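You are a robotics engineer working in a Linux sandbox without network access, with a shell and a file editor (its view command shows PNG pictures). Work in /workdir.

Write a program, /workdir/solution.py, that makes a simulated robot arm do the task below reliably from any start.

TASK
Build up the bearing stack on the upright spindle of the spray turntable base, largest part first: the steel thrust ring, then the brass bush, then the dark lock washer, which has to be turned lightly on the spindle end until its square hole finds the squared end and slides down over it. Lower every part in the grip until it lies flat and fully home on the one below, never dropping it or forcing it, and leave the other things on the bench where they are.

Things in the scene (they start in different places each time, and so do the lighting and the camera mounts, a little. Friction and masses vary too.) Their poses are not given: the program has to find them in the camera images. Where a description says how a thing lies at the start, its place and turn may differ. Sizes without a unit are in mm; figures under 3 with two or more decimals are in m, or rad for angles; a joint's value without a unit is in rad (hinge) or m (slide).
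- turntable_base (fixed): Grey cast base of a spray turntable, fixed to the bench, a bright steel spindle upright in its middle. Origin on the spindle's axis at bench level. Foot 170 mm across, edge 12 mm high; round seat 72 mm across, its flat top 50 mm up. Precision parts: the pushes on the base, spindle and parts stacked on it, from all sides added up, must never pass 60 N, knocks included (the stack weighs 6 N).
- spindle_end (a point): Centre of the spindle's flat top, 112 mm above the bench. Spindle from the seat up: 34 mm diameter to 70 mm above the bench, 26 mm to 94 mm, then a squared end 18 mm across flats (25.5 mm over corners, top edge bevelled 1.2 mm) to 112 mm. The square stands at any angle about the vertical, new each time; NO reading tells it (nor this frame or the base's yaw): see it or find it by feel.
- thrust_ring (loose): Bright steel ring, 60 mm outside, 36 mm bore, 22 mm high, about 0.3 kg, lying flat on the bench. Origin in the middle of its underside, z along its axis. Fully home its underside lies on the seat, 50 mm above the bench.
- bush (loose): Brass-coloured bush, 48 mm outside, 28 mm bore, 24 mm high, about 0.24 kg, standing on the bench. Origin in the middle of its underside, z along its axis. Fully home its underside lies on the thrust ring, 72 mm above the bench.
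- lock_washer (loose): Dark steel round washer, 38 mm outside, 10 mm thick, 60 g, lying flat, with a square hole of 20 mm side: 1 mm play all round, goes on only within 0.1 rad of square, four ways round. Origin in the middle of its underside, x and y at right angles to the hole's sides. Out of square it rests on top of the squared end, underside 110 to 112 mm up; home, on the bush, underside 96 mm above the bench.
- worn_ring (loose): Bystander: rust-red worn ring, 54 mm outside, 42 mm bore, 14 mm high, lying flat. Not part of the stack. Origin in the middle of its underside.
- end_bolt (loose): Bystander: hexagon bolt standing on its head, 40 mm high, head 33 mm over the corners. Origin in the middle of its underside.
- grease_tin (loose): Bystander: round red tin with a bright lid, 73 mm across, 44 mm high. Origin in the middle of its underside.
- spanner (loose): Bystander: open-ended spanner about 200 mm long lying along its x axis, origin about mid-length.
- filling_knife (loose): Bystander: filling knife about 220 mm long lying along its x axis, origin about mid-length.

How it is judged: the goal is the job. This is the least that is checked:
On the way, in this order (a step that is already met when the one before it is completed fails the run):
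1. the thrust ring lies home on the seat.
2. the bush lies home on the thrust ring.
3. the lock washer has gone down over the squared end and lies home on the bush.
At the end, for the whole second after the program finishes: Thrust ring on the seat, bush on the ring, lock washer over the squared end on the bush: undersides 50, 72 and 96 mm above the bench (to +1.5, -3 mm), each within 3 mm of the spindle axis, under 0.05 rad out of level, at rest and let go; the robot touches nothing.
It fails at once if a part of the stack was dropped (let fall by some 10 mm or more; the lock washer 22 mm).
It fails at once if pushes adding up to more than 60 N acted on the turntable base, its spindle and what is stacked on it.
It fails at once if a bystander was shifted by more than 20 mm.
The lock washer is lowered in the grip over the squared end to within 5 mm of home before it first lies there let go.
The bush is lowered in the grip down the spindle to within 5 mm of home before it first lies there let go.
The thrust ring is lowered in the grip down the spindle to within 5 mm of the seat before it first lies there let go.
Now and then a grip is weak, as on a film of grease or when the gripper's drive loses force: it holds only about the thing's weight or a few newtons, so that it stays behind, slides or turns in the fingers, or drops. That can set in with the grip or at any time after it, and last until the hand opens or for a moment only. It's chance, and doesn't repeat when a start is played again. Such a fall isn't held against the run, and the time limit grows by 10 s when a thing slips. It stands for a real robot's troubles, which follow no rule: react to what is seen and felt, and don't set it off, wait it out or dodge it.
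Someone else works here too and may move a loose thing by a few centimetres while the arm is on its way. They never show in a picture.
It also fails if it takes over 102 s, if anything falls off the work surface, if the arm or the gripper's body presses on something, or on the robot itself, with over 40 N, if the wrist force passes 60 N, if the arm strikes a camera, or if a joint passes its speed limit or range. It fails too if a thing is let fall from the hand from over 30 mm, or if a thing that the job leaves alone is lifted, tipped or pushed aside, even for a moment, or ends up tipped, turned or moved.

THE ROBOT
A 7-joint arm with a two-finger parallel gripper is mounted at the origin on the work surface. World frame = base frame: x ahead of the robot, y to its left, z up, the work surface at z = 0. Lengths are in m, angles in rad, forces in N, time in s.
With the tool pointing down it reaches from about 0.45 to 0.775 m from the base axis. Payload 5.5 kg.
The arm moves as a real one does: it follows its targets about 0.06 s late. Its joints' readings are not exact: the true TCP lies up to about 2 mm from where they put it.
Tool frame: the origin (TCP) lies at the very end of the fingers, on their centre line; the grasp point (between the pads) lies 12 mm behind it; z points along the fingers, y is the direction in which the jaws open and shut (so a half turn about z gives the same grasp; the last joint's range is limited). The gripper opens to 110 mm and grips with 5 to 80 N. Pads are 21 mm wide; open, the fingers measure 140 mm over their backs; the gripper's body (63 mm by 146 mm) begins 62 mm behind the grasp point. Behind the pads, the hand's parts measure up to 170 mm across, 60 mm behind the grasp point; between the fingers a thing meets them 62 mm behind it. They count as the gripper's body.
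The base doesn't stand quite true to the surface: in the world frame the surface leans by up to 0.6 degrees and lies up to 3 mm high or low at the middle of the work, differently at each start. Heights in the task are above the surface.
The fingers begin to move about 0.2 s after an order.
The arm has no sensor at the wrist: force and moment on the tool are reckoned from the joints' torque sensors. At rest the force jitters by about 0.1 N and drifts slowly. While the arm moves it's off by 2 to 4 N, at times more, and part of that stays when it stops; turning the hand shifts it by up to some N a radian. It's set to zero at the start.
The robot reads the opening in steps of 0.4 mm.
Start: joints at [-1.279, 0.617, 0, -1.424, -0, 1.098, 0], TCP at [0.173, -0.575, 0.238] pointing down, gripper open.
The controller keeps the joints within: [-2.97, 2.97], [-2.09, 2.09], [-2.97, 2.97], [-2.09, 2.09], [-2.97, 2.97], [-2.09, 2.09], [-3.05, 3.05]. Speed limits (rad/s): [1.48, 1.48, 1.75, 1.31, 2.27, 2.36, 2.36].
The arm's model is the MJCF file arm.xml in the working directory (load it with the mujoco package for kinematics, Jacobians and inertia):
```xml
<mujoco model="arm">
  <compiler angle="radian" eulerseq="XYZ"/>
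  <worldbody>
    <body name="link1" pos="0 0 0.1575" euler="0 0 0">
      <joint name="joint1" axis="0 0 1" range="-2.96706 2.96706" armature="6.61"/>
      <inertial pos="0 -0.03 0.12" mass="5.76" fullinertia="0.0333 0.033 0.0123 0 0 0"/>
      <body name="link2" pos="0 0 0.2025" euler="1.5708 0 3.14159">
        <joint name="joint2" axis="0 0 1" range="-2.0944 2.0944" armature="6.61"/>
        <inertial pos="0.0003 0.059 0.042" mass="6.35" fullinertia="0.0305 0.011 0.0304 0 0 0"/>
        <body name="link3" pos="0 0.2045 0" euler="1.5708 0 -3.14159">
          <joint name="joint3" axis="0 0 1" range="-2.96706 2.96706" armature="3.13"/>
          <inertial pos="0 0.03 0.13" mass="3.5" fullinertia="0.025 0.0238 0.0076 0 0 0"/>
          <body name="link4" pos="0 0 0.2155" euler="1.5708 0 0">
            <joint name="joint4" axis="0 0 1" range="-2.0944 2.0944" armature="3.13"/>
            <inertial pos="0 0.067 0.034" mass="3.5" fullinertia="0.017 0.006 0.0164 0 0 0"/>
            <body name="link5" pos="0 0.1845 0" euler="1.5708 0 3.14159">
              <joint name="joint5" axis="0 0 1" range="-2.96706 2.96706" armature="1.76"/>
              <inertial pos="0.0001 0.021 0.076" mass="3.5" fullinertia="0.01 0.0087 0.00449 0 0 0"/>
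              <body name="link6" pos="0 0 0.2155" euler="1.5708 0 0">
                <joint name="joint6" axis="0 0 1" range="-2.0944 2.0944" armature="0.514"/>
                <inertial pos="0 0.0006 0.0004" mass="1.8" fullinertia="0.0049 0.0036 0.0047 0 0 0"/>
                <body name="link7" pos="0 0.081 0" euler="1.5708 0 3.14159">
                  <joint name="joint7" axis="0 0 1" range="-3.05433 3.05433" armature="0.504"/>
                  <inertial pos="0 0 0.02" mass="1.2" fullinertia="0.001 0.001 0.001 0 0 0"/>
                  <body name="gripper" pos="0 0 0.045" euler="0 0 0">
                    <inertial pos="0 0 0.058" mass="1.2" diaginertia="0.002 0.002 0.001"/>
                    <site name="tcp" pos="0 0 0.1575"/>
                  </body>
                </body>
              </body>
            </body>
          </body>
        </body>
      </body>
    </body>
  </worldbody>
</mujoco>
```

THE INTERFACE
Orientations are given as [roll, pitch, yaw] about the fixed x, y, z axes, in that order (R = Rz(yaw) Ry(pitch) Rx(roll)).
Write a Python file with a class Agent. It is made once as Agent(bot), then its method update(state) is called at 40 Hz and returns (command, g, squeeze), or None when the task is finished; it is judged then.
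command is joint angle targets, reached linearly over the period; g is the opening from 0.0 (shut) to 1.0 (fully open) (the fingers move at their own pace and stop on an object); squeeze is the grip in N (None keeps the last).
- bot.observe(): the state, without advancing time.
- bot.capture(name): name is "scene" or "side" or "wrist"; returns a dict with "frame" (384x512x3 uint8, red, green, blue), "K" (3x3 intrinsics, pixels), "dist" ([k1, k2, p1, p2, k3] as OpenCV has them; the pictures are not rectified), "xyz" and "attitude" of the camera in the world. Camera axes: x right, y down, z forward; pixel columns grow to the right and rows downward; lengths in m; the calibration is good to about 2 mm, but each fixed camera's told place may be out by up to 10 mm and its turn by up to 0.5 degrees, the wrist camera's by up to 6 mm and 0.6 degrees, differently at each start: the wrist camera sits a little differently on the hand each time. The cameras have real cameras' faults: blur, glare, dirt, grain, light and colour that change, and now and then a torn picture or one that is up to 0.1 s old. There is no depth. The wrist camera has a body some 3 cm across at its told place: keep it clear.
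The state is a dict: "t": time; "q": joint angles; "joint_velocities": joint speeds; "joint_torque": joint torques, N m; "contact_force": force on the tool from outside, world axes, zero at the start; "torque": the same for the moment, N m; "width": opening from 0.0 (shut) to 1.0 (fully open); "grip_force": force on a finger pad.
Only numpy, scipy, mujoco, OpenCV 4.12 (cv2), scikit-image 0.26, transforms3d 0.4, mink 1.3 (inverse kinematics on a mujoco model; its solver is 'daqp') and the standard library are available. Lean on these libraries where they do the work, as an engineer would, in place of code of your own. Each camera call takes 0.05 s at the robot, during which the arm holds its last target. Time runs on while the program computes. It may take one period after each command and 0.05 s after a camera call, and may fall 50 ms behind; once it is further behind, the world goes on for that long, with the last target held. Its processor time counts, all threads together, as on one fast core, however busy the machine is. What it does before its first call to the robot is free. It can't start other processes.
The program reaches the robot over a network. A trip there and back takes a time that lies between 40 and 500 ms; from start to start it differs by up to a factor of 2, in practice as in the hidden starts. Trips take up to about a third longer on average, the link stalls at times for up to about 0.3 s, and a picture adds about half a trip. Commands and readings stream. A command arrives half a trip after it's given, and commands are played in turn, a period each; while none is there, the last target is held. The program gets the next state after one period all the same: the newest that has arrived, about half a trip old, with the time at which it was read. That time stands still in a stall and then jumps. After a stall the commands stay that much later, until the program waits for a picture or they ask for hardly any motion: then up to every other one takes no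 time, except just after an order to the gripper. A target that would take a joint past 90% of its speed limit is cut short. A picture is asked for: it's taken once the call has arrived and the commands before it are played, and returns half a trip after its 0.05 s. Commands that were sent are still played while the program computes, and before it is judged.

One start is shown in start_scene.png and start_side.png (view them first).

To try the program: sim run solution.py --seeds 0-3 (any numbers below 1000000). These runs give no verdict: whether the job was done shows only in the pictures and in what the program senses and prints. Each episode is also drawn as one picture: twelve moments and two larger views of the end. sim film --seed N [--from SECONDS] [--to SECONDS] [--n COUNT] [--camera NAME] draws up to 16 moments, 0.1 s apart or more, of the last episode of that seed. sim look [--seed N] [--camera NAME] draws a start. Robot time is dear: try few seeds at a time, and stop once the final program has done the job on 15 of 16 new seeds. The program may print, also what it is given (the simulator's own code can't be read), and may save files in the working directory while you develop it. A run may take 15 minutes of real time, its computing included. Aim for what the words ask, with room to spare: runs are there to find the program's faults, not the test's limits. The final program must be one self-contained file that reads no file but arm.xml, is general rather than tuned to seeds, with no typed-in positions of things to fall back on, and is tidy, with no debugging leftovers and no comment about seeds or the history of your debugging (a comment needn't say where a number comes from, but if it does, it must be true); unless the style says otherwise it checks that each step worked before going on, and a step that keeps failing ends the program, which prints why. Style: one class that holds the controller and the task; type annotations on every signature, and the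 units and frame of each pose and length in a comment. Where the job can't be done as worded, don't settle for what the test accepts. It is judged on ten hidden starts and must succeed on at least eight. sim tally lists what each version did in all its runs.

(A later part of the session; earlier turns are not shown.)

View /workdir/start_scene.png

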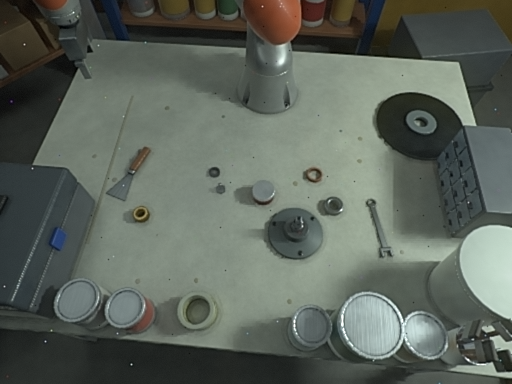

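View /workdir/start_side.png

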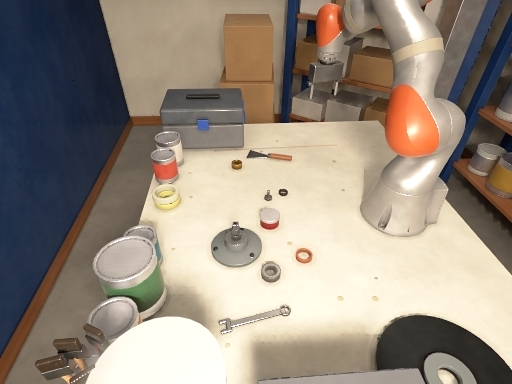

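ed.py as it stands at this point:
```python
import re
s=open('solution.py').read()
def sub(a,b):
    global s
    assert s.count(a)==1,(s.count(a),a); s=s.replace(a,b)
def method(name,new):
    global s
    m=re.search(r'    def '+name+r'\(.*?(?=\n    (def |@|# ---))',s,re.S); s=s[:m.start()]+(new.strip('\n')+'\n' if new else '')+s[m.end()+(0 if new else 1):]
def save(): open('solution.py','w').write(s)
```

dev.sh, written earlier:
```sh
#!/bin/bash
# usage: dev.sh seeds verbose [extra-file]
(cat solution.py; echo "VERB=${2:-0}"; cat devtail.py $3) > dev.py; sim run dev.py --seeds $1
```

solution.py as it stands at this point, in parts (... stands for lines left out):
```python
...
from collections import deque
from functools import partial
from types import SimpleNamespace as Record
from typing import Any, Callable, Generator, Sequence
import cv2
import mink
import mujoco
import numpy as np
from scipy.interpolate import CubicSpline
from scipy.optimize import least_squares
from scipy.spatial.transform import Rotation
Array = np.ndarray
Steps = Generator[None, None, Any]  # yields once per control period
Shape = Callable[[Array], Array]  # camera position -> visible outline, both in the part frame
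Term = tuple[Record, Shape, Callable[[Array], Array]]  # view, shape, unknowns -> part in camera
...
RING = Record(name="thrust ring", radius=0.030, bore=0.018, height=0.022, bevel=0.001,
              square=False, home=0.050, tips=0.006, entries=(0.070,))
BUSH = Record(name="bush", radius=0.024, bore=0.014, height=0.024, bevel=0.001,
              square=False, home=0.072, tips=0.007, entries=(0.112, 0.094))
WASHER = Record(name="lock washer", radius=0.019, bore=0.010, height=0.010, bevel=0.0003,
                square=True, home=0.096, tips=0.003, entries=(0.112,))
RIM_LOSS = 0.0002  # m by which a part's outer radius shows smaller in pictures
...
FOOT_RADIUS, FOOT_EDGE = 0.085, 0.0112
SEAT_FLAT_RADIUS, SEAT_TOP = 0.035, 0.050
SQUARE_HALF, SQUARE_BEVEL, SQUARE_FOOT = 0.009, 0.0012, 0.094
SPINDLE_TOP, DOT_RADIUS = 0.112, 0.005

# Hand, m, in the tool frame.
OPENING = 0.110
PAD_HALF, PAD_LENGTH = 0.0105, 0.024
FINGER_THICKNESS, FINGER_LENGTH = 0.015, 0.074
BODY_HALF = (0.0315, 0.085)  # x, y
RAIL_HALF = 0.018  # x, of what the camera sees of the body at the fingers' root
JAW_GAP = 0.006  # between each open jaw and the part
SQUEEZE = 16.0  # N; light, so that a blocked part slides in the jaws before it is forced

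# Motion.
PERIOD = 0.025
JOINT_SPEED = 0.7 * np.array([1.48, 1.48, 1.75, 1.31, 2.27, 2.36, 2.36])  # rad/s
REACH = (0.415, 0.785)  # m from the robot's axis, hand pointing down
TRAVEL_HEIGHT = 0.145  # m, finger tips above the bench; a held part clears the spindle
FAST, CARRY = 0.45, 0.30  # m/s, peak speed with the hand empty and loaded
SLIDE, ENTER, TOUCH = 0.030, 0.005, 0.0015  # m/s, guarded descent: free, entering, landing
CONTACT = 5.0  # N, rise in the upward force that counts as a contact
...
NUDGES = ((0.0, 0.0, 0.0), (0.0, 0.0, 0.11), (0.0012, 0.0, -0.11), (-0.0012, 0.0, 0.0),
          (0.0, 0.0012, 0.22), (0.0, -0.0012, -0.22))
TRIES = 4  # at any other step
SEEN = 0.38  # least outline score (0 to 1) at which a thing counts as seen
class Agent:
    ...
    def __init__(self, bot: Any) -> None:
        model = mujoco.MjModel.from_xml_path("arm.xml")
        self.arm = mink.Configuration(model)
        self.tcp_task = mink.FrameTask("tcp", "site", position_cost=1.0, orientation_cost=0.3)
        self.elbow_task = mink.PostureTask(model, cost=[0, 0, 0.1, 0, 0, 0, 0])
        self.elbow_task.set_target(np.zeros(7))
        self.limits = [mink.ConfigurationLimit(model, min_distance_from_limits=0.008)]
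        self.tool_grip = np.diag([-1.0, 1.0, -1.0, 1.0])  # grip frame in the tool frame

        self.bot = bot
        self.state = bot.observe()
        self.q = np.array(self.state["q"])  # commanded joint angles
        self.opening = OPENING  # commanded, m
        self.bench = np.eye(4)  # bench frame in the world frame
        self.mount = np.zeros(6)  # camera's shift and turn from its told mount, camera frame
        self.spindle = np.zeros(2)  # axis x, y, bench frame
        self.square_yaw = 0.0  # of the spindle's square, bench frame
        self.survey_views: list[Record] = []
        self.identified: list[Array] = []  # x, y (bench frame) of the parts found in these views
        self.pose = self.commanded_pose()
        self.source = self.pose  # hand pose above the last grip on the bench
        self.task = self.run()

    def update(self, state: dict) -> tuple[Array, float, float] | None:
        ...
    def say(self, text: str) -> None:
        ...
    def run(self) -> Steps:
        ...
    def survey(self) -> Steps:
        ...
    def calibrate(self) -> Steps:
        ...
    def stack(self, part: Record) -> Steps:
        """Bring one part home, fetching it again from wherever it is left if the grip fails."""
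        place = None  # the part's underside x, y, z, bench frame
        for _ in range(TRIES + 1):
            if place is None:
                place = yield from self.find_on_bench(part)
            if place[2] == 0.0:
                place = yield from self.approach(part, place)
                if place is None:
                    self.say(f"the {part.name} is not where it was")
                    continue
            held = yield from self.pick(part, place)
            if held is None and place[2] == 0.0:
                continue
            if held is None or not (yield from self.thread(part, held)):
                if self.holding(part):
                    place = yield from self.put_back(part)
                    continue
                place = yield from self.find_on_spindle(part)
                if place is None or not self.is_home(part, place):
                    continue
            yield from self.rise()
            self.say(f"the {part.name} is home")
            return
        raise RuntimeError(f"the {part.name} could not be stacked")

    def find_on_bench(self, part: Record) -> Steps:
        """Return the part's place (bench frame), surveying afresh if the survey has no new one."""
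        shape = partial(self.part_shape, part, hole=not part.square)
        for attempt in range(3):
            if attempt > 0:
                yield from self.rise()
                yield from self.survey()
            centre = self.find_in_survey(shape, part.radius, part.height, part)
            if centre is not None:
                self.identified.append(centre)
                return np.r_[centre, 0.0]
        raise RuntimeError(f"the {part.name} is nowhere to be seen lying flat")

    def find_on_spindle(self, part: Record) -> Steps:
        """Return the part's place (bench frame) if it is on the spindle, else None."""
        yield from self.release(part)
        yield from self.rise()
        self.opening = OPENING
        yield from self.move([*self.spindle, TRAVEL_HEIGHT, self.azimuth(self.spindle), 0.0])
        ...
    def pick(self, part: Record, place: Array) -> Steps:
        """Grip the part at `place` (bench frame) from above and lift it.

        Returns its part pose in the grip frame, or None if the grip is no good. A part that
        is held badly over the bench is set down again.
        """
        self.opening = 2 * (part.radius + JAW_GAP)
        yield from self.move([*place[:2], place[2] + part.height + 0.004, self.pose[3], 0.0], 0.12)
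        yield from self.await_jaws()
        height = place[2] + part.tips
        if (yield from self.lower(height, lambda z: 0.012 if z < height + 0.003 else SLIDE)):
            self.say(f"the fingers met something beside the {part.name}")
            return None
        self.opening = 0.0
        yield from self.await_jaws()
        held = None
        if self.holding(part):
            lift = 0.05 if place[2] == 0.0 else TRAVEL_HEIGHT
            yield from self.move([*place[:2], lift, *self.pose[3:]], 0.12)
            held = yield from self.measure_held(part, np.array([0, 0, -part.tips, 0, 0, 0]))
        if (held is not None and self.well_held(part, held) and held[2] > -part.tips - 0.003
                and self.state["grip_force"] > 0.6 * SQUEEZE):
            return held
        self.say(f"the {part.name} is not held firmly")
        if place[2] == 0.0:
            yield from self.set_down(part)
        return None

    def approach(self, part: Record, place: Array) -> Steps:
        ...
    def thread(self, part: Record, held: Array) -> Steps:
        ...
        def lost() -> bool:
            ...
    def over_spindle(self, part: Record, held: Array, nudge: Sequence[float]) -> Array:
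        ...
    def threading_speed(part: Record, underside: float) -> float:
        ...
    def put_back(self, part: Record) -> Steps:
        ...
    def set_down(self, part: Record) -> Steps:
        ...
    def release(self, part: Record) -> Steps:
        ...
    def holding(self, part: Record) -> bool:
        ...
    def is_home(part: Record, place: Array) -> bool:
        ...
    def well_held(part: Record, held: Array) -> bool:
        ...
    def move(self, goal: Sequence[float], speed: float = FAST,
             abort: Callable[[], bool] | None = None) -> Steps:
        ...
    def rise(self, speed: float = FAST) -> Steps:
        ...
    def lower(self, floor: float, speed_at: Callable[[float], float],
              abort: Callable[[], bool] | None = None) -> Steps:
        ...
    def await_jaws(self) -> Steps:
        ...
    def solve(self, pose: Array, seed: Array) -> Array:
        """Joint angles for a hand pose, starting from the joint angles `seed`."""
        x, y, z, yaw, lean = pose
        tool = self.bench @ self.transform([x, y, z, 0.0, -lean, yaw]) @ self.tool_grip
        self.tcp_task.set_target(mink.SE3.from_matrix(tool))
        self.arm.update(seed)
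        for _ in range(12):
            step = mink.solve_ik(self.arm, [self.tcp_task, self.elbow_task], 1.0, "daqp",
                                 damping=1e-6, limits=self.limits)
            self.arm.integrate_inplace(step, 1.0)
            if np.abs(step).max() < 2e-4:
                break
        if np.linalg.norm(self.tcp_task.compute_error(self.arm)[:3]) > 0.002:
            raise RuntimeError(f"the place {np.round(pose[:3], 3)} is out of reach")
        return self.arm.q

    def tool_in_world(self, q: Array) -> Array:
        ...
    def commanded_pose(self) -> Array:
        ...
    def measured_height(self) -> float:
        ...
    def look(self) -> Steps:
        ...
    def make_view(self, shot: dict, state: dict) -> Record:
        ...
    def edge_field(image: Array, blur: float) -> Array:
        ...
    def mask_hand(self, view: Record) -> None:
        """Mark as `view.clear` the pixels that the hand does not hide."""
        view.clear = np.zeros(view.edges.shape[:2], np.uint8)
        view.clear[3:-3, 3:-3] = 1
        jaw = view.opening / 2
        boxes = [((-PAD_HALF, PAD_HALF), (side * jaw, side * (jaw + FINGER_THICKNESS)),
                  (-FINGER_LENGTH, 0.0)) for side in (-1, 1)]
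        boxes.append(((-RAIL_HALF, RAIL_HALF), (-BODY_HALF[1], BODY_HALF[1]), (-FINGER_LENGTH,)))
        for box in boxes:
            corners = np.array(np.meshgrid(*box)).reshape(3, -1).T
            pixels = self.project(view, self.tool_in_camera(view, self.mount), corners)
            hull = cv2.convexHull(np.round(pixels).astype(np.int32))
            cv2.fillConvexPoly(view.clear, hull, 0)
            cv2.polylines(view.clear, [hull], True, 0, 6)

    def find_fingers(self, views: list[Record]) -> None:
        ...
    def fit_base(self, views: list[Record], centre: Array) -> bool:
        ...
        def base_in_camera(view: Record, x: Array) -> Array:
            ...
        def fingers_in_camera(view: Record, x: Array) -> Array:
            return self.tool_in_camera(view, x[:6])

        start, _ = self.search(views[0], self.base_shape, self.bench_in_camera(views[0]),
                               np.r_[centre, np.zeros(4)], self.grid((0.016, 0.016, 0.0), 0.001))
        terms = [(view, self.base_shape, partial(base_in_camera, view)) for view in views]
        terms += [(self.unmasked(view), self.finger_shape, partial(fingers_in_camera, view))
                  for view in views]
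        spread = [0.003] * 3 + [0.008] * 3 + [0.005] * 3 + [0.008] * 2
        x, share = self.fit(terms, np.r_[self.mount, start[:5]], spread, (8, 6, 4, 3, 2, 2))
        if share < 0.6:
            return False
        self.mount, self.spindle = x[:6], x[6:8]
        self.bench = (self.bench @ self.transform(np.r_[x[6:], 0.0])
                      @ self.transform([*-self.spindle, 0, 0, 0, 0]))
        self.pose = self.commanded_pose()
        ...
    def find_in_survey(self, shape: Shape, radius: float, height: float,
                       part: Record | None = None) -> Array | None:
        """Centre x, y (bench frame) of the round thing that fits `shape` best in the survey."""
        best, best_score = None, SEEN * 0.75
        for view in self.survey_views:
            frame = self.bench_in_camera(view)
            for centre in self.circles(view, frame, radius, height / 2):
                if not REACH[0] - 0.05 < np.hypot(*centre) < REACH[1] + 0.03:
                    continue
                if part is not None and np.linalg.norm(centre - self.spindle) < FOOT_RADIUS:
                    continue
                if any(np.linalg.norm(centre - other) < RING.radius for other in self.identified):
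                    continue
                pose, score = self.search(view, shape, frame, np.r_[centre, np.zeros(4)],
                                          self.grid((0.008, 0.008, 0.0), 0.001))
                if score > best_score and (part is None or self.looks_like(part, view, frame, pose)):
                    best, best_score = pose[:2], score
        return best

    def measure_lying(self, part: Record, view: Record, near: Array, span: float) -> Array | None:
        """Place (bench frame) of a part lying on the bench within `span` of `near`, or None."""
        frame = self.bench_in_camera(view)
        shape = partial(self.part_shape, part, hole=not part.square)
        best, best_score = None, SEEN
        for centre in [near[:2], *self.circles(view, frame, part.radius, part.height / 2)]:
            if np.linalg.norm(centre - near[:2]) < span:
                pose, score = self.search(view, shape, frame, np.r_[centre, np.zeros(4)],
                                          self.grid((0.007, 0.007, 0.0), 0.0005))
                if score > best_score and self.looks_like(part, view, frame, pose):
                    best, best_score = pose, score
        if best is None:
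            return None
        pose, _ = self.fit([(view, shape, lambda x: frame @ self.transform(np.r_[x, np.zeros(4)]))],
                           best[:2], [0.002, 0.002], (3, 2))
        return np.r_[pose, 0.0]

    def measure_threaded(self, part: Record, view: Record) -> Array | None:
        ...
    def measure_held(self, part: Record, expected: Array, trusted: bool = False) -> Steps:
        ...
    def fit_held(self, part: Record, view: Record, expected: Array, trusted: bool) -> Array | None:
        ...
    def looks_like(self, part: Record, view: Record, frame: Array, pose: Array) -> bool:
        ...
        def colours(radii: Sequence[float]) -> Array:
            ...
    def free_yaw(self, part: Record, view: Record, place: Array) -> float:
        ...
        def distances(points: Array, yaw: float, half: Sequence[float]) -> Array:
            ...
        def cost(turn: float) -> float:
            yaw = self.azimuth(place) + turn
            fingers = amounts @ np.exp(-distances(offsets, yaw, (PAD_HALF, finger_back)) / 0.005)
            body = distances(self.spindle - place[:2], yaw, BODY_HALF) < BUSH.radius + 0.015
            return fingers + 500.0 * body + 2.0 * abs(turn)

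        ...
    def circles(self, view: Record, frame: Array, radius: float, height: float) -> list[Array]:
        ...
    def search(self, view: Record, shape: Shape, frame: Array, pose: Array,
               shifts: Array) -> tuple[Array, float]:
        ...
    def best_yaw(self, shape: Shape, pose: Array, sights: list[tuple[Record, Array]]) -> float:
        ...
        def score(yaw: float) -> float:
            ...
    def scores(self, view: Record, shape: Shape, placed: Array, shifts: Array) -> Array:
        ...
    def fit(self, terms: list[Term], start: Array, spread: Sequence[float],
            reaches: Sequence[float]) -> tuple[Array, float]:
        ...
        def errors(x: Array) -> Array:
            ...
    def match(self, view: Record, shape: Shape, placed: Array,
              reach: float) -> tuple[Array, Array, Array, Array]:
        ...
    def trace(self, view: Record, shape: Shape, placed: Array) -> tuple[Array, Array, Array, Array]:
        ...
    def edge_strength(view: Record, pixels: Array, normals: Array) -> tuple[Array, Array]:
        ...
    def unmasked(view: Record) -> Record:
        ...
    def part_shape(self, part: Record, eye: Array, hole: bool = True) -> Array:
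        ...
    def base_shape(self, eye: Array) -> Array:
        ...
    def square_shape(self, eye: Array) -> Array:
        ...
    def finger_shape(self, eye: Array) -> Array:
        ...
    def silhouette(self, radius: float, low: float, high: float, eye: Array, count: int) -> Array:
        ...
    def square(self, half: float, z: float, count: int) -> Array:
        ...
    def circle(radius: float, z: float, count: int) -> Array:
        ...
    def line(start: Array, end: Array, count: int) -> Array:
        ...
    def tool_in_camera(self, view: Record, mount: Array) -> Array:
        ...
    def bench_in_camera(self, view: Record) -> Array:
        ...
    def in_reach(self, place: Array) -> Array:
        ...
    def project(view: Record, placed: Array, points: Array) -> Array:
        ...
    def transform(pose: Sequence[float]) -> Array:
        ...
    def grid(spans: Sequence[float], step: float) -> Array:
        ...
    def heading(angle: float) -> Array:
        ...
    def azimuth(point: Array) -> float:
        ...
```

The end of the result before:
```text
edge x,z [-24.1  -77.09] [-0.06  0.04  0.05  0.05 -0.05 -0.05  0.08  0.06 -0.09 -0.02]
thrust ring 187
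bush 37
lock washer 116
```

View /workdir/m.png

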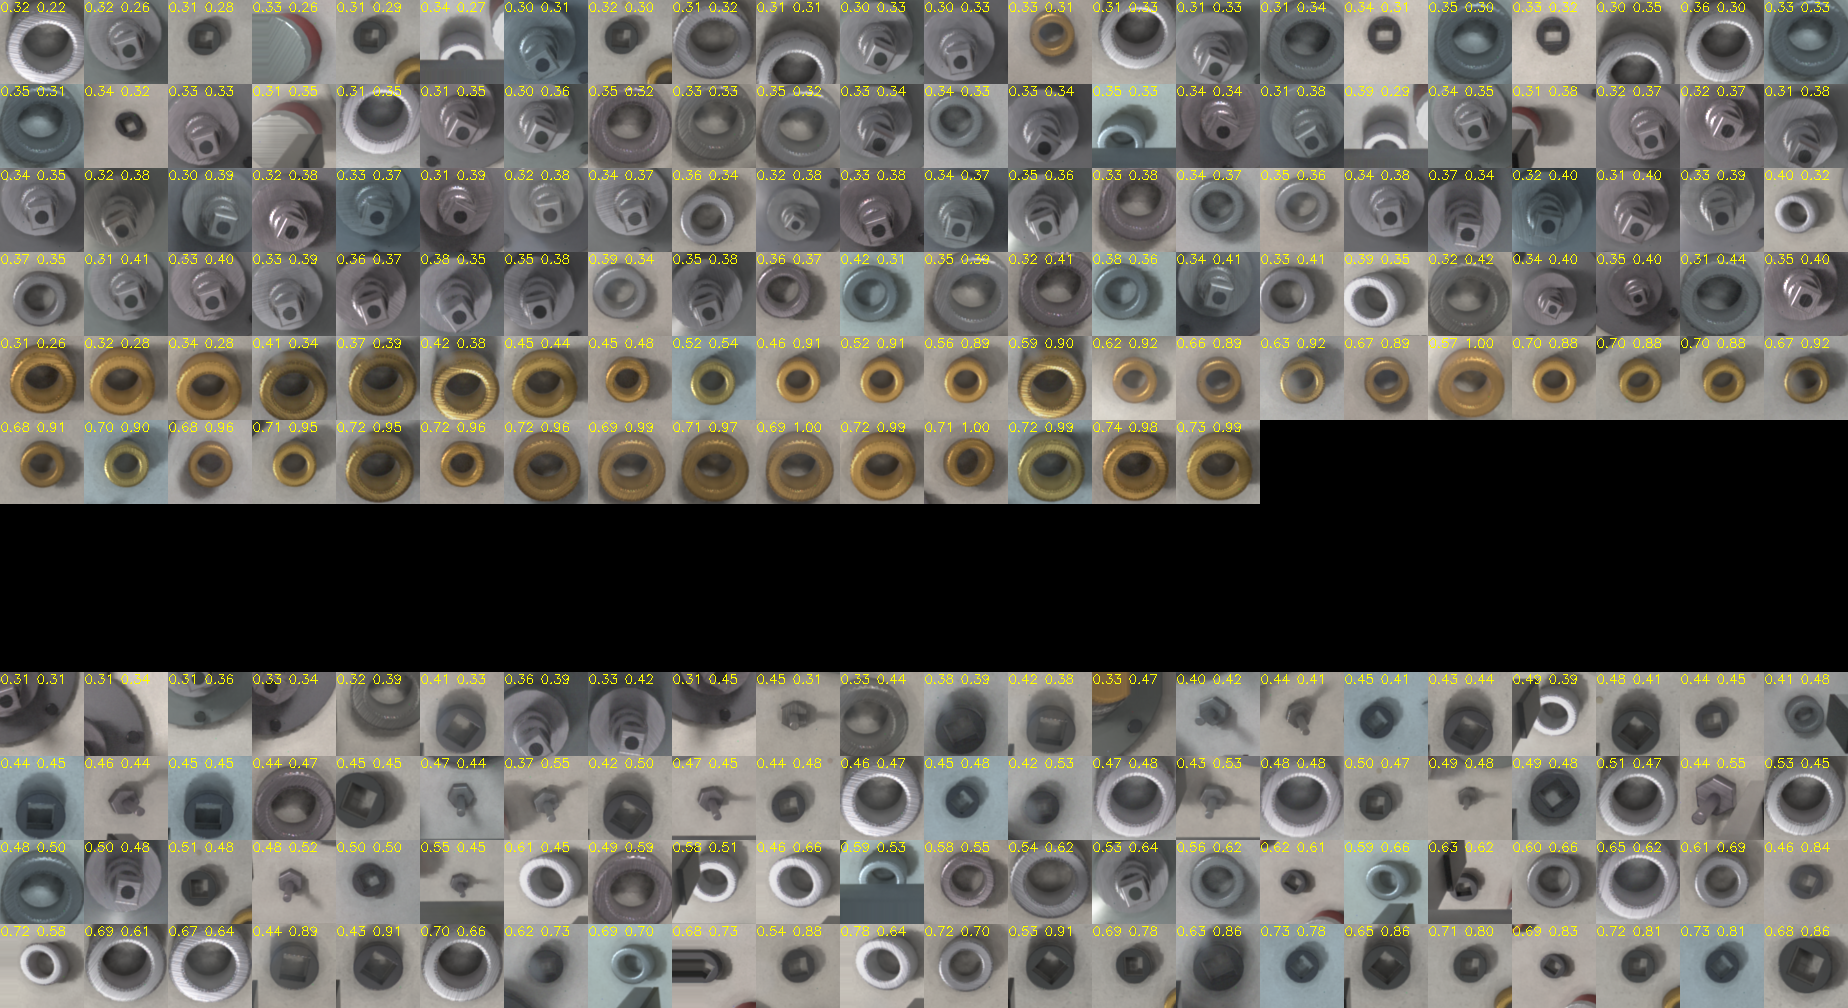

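```bash
cd /workdir; python - <<'E'
from ed import *
sub("RAIL_HALF = 0.018  # x, of what the camera sees of the body at the fingers' root","RAIL_HALF, RAIL_DEPTH = 0.0241, 0.0771  # |x|, -z of the body's edge that bounds the camera's view")
sub("(-BODY_HALF[1], BODY_HALF[1]), (-FINGER_LENGTH,))","(-BODY_HALF[1], BODY_HALF[1]), (-RAIL_DEPTH,))")
sub("orientation_cost=0.3","orientation_cost=0.04")
sub("damping=1e-6","damping=1e-7")
method('find_on_bench','''
    def find_on_bench(self, part: Record) -> Steps:
        """Return the part's place (bench frame), surveying afresh if the survey has no new one."""
        shape = partial(self.part_shape, part, hole=not part.square)
        for attempt in range(3):
            if attempt > 0:
                yield from self.rise()
                yield from self.survey()
            centre = self.find_in_survey(shape, part.radius, part.height, part)
            if centre is not None:
                self.identified.append(centre)
                return np.r_[centre, 0.0]
        raise RuntimeError(f"the {part.name} is nowhere to be seen lying flat")
''')
sub('''                if place is None or not self.is_home(part, place):
                    continue
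''','''                if place is None:
                    self.survey_views = []  # it has fallen since they were taken
                if place is None or not self.is_home(part, place):
                    continue
''')
sub("best, best_score = None, SEEN * 0.75","best, best_score = None, 0.3 if part is None else 0.45")
sub('''            if np.linalg.norm(centre - near[:2]) < span:
''','''            if (np.linalg.norm(centre - near[:2]) < span
                    and np.linalg.norm(centre - self.spindle) > FOOT_RADIUS):
''')
sub('''        pose, _ = self.fit([(view, shape, lambda x: frame @ self.transform(np.r_[x, np.zeros(4)]))],
                           best[:2], [0.002, 0.002], (3, 2))
        return np.r_[pose, 0.0]
''','''        terms = [(view, shape, lambda x: frame @ self.transform(np.r_[x, np.zeros(4)]))]
        centre, share = self.fit(terms, best[:2], [0.002, 0.002], (3, 2))
        return np.r_[centre, 0.0] if share > 0.62 else None
''')
save()
E
python - <<'E'
import pickle,glob,numpy as np,cv2
from scipy.spatial.transform import Rotation as Rot
P,L=pickle.load(open(sorted(glob.glob('data/probe*'))[0],'rb'))
ims=[]
for c in P[:2]:
    R=Rot.from_euler('xyz',c['attitude']).as_matrix(); im=cv2.resize(cv2.convertScaleAbs(c['frame'][...,::-1],alpha=1.2),None,fx=2,fy=2)
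    def pr(X): return (cv2.projectPoints((np.array(X,float)-c['xyz'])@R,np.zeros(3),np.zeros(3),c['K'],np.array(c['dist']))[0][:,0]*2).astype(int)
    for x in np.arange(.4,1.01,.1): cv2.polylines(im,[pr([[x,y,0] for y in np.linspace(-.6,.6,13)])],False,(0,255,0) if abs(x-.8)>.01 else (0,0,255),1)
    for y in np.arange(-.6,.61,.1): cv2.polylines(im,[pr([[x,y,0] for x in np.linspace(.4,1,7)])],False,(0,255,0) if abs(y)>.01 else (0,0,255),1)
    ims.append(im)
cv2.imwrite('m.png',np.hstack(ims))
E
```

View /workdir/m.png

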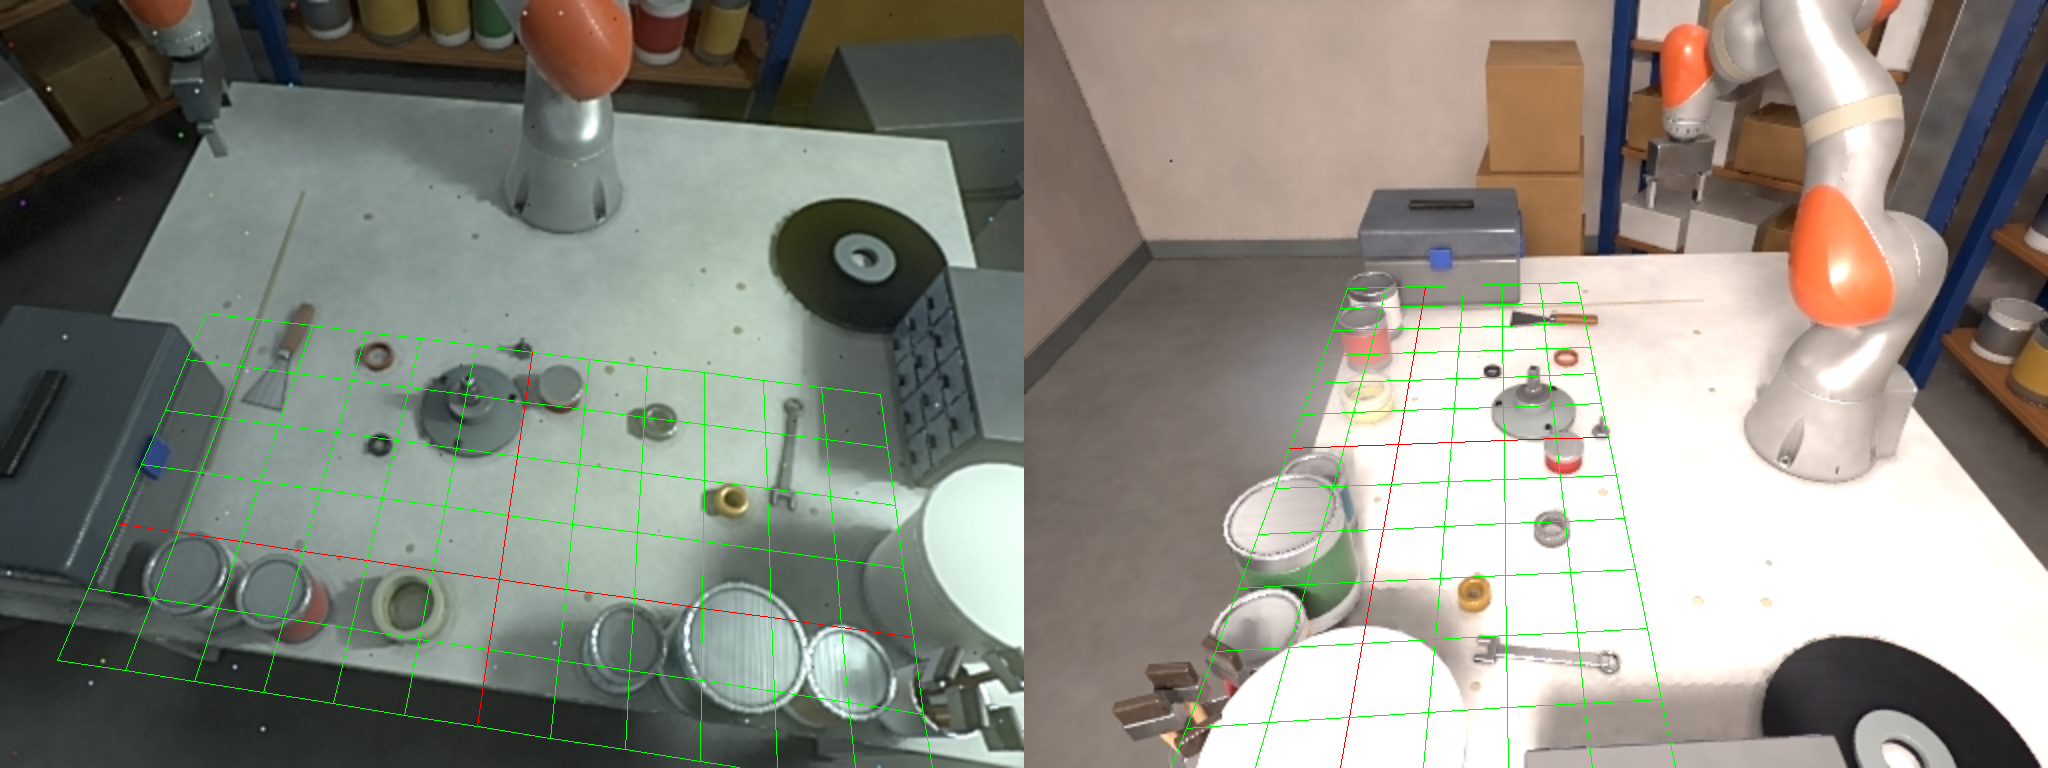

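```bash
cd /workdir; python - <<'E'
from ed import *
sub('''            self.say(f"the fingers met something beside the {part.name}")
''','''            self.say(f"the fingers met something beside the {part.name}")
            self.blocked_yaws.append(self.pose[3])
''')
sub('''            return fingers + 500.0 * body + 2.0 * abs(turn)''','''            blocked = sum(abs(np.sin(yaw - other)) < 0.5 for other in self.blocked_yaws)
            return fingers + 500.0 * body + 50.0 * blocked + 2.0 * abs(turn)''')
sub('''        place = None  # the part's underside x, y, z, bench frame
''','''        place = None  # the part's underside x, y, z, bench frame
        self.blocked_yaws = []
''')
sub('''        self.pose = self.commanded_pose()
        self.source''','''        self.blocked_yaws: list[float] = []  # hand yaws (bench frame) at which a finger hit something
        self.pose = self.commanded_pose()
        self.source''')
save()
E
cat > drop.py <<'E'

Dev=Agent
CASE={6269:('axis',),6211:('yaw',),5702:(BUSH,.08,1),5293:(WASHER,.06,1),6020:(RING,.01,.11),6339:(WASHER,.01,.134)}
class Agent(Dev):
    done=(); part=None; until=-1; case=('',)
    def fit_base(s,v,c):
        r=super().fit_base(v,c); k=int(s.spindle[0]*1e4); j=min(CASE,key=lambda j:abs(j-k))
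        if abs(j-k)<4: s.case=CASE[j]
        if s.case[0]=='yaw': s.square_yaw+=.22
        return r
    def over_spindle(s,*a):
        p=super().over_spindle(*a)
        if s.case[0]=='axis': p[0]+=.002
        return p
    def thread(s,p,h):
        s.part=p; r=yield from super().thread(p,h); s.part=None; return r
    def update(s,st):
        r=super().update(st)
        if r is None: return r
        if s.part is s.case[0] and not s.done:
            P=s.commanded_pose()
            if np.linalg.norm(P[:2]-s.spindle)<s.case[1] and P[2]<s.case[2]: s.done=True; s.until=st['t']+.3; s.say('  DROP')
        if st['t']<s.until: return r[0],(2*s.case[0].radius+.003)/OPENING,r[2]
        return r
E
./dev.sh 2-8,10 0 drop.py | grep -v 'held \['
```

```text
seed 2: ran (76.25 s, 1.43 s of it while the program computed)
  peaks (forces smoothed over 0.04 s; joint_speed as a share of its limit): {'wrist_N': 11.54, 'joint_speed': 0.7}; upsets: ['thrust_ring was moved 19 mm at 11.5 s']
  printed:
     10.4 s    base True share 0.83 mount [-0.31 -4.08 -0.25  0.57 -3.35 -4.35] xy [529.39 -98.74] sq 1.072 id 5293
     25.7 s    lower touched True at 1.96 above floor; F range [3.72 5.04 6.89]
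     26.7 s  the thrust ring is home
     43.5 s    lower touched True at 1.59 above floor; F range [3.22 3.7  5.93]
     44.6 s  the bush is home
     52.2 s    DROP
     53.0 s    [18] held None share 0.44
     53.0 s  the lock washer has slipped in the grip
     73.8 s    lower touched True at 1.89 above floor; F range [3.52 4.77 6.85]
     74.8 s  the lock washer is home
     74.8 s  the stack is complete
seed 3: ran (58.04 s, 1.06 s of it while the program computed)
  peaks (forces smoothed over 0.04 s; joint_speed as a share of its limit): {'wrist_N': 12.23, 'joint_speed': 0.69}; upsets: ['thrust_ring was moved 25 mm at 7.1 s']
  printed:
     10.4 s    base True share 0.82 mount [-0.62  0.09  4.22  3.91  4.87  2.83] xy [534.27 -11.02] sq 1.040 id 5342
     25.0 s    lower touched True at 1.66 above floor; F range [5.08 3.37 6.89]
     26.1 s  the thrust ring is home
     41.6 s    lower touched True at 1.51 above floor; F range [3.6  3.4  6.16]
     42.6 s  the bush is home
     55.6 s    lower touched True at 1.75 above floor; F range [3.19 2.98 8.12]
     56.6 s  the lock washer is home
     56.6 s  the stack is complete
seed 4: stopped at 102.01 s: out of time (102.01 s, 0.88 s of it while the program computed)
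  peaks (forces smoothed over 0.04 s; joint_speed as a share of its limit): {'wrist_N': 11.08, 'joint_speed': 0.69}
  printed:
     10.3 s    base True share 0.81 mount [ 0.16  2.89 -2.4   4.34  1.13  6.62] xy [626.92 -34.71] sq 1.088 id 6269
     23.4 s    lower touched True at 20.50 above floor; F range [4.34 2.91 5.51]
     23.9 s  the thrust ring stopped 19 mm above home
     29.5 s    lower touched True at 20.04 above floor; F range [2.58 4.66 6.22]
     29.9 s  the thrust ring stopped 18 mm above home
     35.8 s    lower touched True at 19.59 above floor; F range [5.37 3.12 5.92]
     36.3 s  the thrust ring stopped 18 mm above home
     38.7 s  the thrust ring has slipped in the grip
     43.4 s    lower touched True at 3.92 above floor; F range [3.73 3.32 6.07]
     58.1 s    lower touched True at 20.40 above floor; F range [2.49 3.2  8.78]
     58.5 s  the thrust ring stopped 18 mm above home
     64.2 s    lower touched True at 19.52 above floor; F range [3.4  4.2  6.85]
     64.7 s  the thrust ring stopped 18 mm above home
     67.0 s  the thrust ring has slipped in the grip
     72.0 s    lower touched True at 1.95 above floor; F range [2.94 2.74 8.94]
     86.5 s    lower touched True at 20.47 above floor; F range [3.5  2.83 4.59]
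     87.0 s  the thrust ring stopped 18 mm above home
     92.5 s    lower touched True at 20.00 above floor; F range [2.73 3.48 6.62]
     93.0 s  the thrust ring stopped 18 mm above home
     98.6 s    lower touched True at 19.60 above floor; F range [5.59 3.49 7.52]
     99.1 s  the thrust ring stopped 18 mm above home
    101.4 s  the thrust ring has slipped in the grip
seed 5: ran (63.23 s, 1.01 s of it while the program computed)
  peaks (forces smoothed over 0.04 s; joint_speed as a share of its limit): {'wrist_N': 19.05, 'joint_speed': 0.69}
  printed:
     10.1 s    base True share 0.84 mount [-1.43  4.72  0.44  0.68  0.36 -3.8 ] xy [621.17 136.34] sq 0.544 id 6211
     25.7 s    lower touched True at 1.69 above floor; F range [3.62 3.58 5.2 ]
     26.7 s  the thrust ring is home
     41.8 s    lower touched True at 1.83 above floor; F range [3.56 2.93 8.04]
     42.8 s  the bush is home
     52.5 s    lower touched True at 16.55 above floor; F range [2.11 2.08 6.63]
     53.0 s  the lock washer stopped 15 mm above home
     55.9 s    lower touched True at 17.16 above floor; F range [2.02 2.77 6.31]
     56.3 s  the lock washer stopped 15 mm above home
     60.8 s    lower touched True at 2.08 above floor; F range [7.37 5.23 5.93]
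     61.8 s  the lock washer is home
     61.8 s  the stack is complete
seed 6: ran (84.08 s, 1.38 s of it while the program computed)
  peaks (forces smoothed over 0.04 s; joint_speed as a share of its limit): {'wrist_N': 12.02, 'joint_speed': 0.7}
  printed:
      9.9 s    base True share 0.90 mount [-1.8  -0.91  5.73  4.12  2.21  4.49] xy [570.25 -26.72] sq 0.552 id 5702
     16.5 s  the thrust ring is not held firmly
     31.7 s    lower touched True at 1.90 above floor; F range [3.61 3.97 7.94]
     32.8 s  the thrust ring is home
     41.7 s    DROP
     42.8 s    [16] held None share 0.40
     42.8 s  the bush has slipped in the grip
     63.3 s    lower touched True at 1.79 above floor; F range [4.65 2.53 4.86]
     64.3 s  the bush is home
     69.5 s  the lock washer is not held firmly
     81.7 s    lower touched True at 1.18 above floor; F range [4.17 3.6  6.98]
     82.7 s  the lock washer is home
     82.7 s  the stack is complete
seed 7: ran (68.63 s, 1.22 s of it while the program computed)
  peaks (forces smoothed over 0.04 s; joint_speed as a share of its limit): {'wrist_N': 11.07, 'joint_speed': 0.69}
  printed:
     10.3 s    base True share 0.85 mount [ 2.53  0.35  2.87  7.1  -3.21  6.35] xy [602.09 155.44] sq 0.816 id 6020
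     17.5 s  the thrust ring is not held firmly
     30.4 s    DROP
     31.6 s  the thrust ring has slipped in the grip
     32.8 s  the thrust ring is home
     51.1 s  the bush is home
     66.2 s    lower touched True at 1.67 above floor; F range [2.84 3.54 5.21]
     67.2 s  the lock washer is home
     67.2 s  the stack is complete
seed 8: ran (54.19 s, 1.12 s of it while the program computed)
  peaks (forces smoothed over 0.04 s; joint_speed as a share of its limit): {'wrist_N': 13.69, 'joint_speed': 0.7}; upsets: ['thrust_ring was moved 16 mm at 10.7 s']
  printed:
     10.0 s    base True share 0.90 mount [ 2.56 -1.48  2.54  2.67 -3.28 -5.14] xy [633.94  39.56] sq 1.048 id 6339
     24.9 s    lower touched True at 1.90 above floor; F range [3.29 3.41 7.06]
     26.0 s  the thrust ring is home
     41.2 s    lower touched True at 1.76 above floor; F range [2.86 3.6  5.65]
     42.2 s  the bush is home
     50.6 s    DROP
     51.3 s  the lock washer has slipped in the grip
     52.8 s  the lock washer is home
     52.8 s  the stack is complete
seed 10: ran (58.89 s, 1.06 s of it while the program computed)
  peaks (forces smoothed over 0.04 s; joint_speed as a share of its limit): {'wrist_N': 13.46, 'joint_speed': 0.7}
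  printed:
     10.8 s    base True share 0.84 mount [ 3.42 -2.44 -1.96  1.32  4.6   4.71] xy [604.37 -38.93] sq 1.032 id 6043
     25.6 s    lower touched True at 1.77 above floor; F range [2.65 2.51 6.51]
     26.7 s  the thrust ring is home
     40.8 s    lower touched True at 1.89 above floor; F range [2.56 4.21 5.81]
     41.9 s  the bush is home
     56.5 s    lower touched True at 1.93 above floor; F range [2.87 4.07 6.75]
     57.4 s  the lock washer is home
     57.4 s  the stack is complete
seed 2 drawn, picture: /workdir/pics/film_26_2.png
seed 3 drawn, picture: /workdir/pics/film_26_3.png
seed 4 drawn, picture: /workdir/pics/film_26_4.png
seed 5 drawn, picture: /workdir/pics/film_26_5.png
seed 6 drawn, picture: /workdir/pics/film_26_6.png
seed 7 drawn, picture: /workdir/pics/film_26_7.png
seed 8 drawn, picture: /workdir/pics/film_26_8.png
seed 10 drawn, picture: /workdir/pics/film_26_10.png
8 run
```

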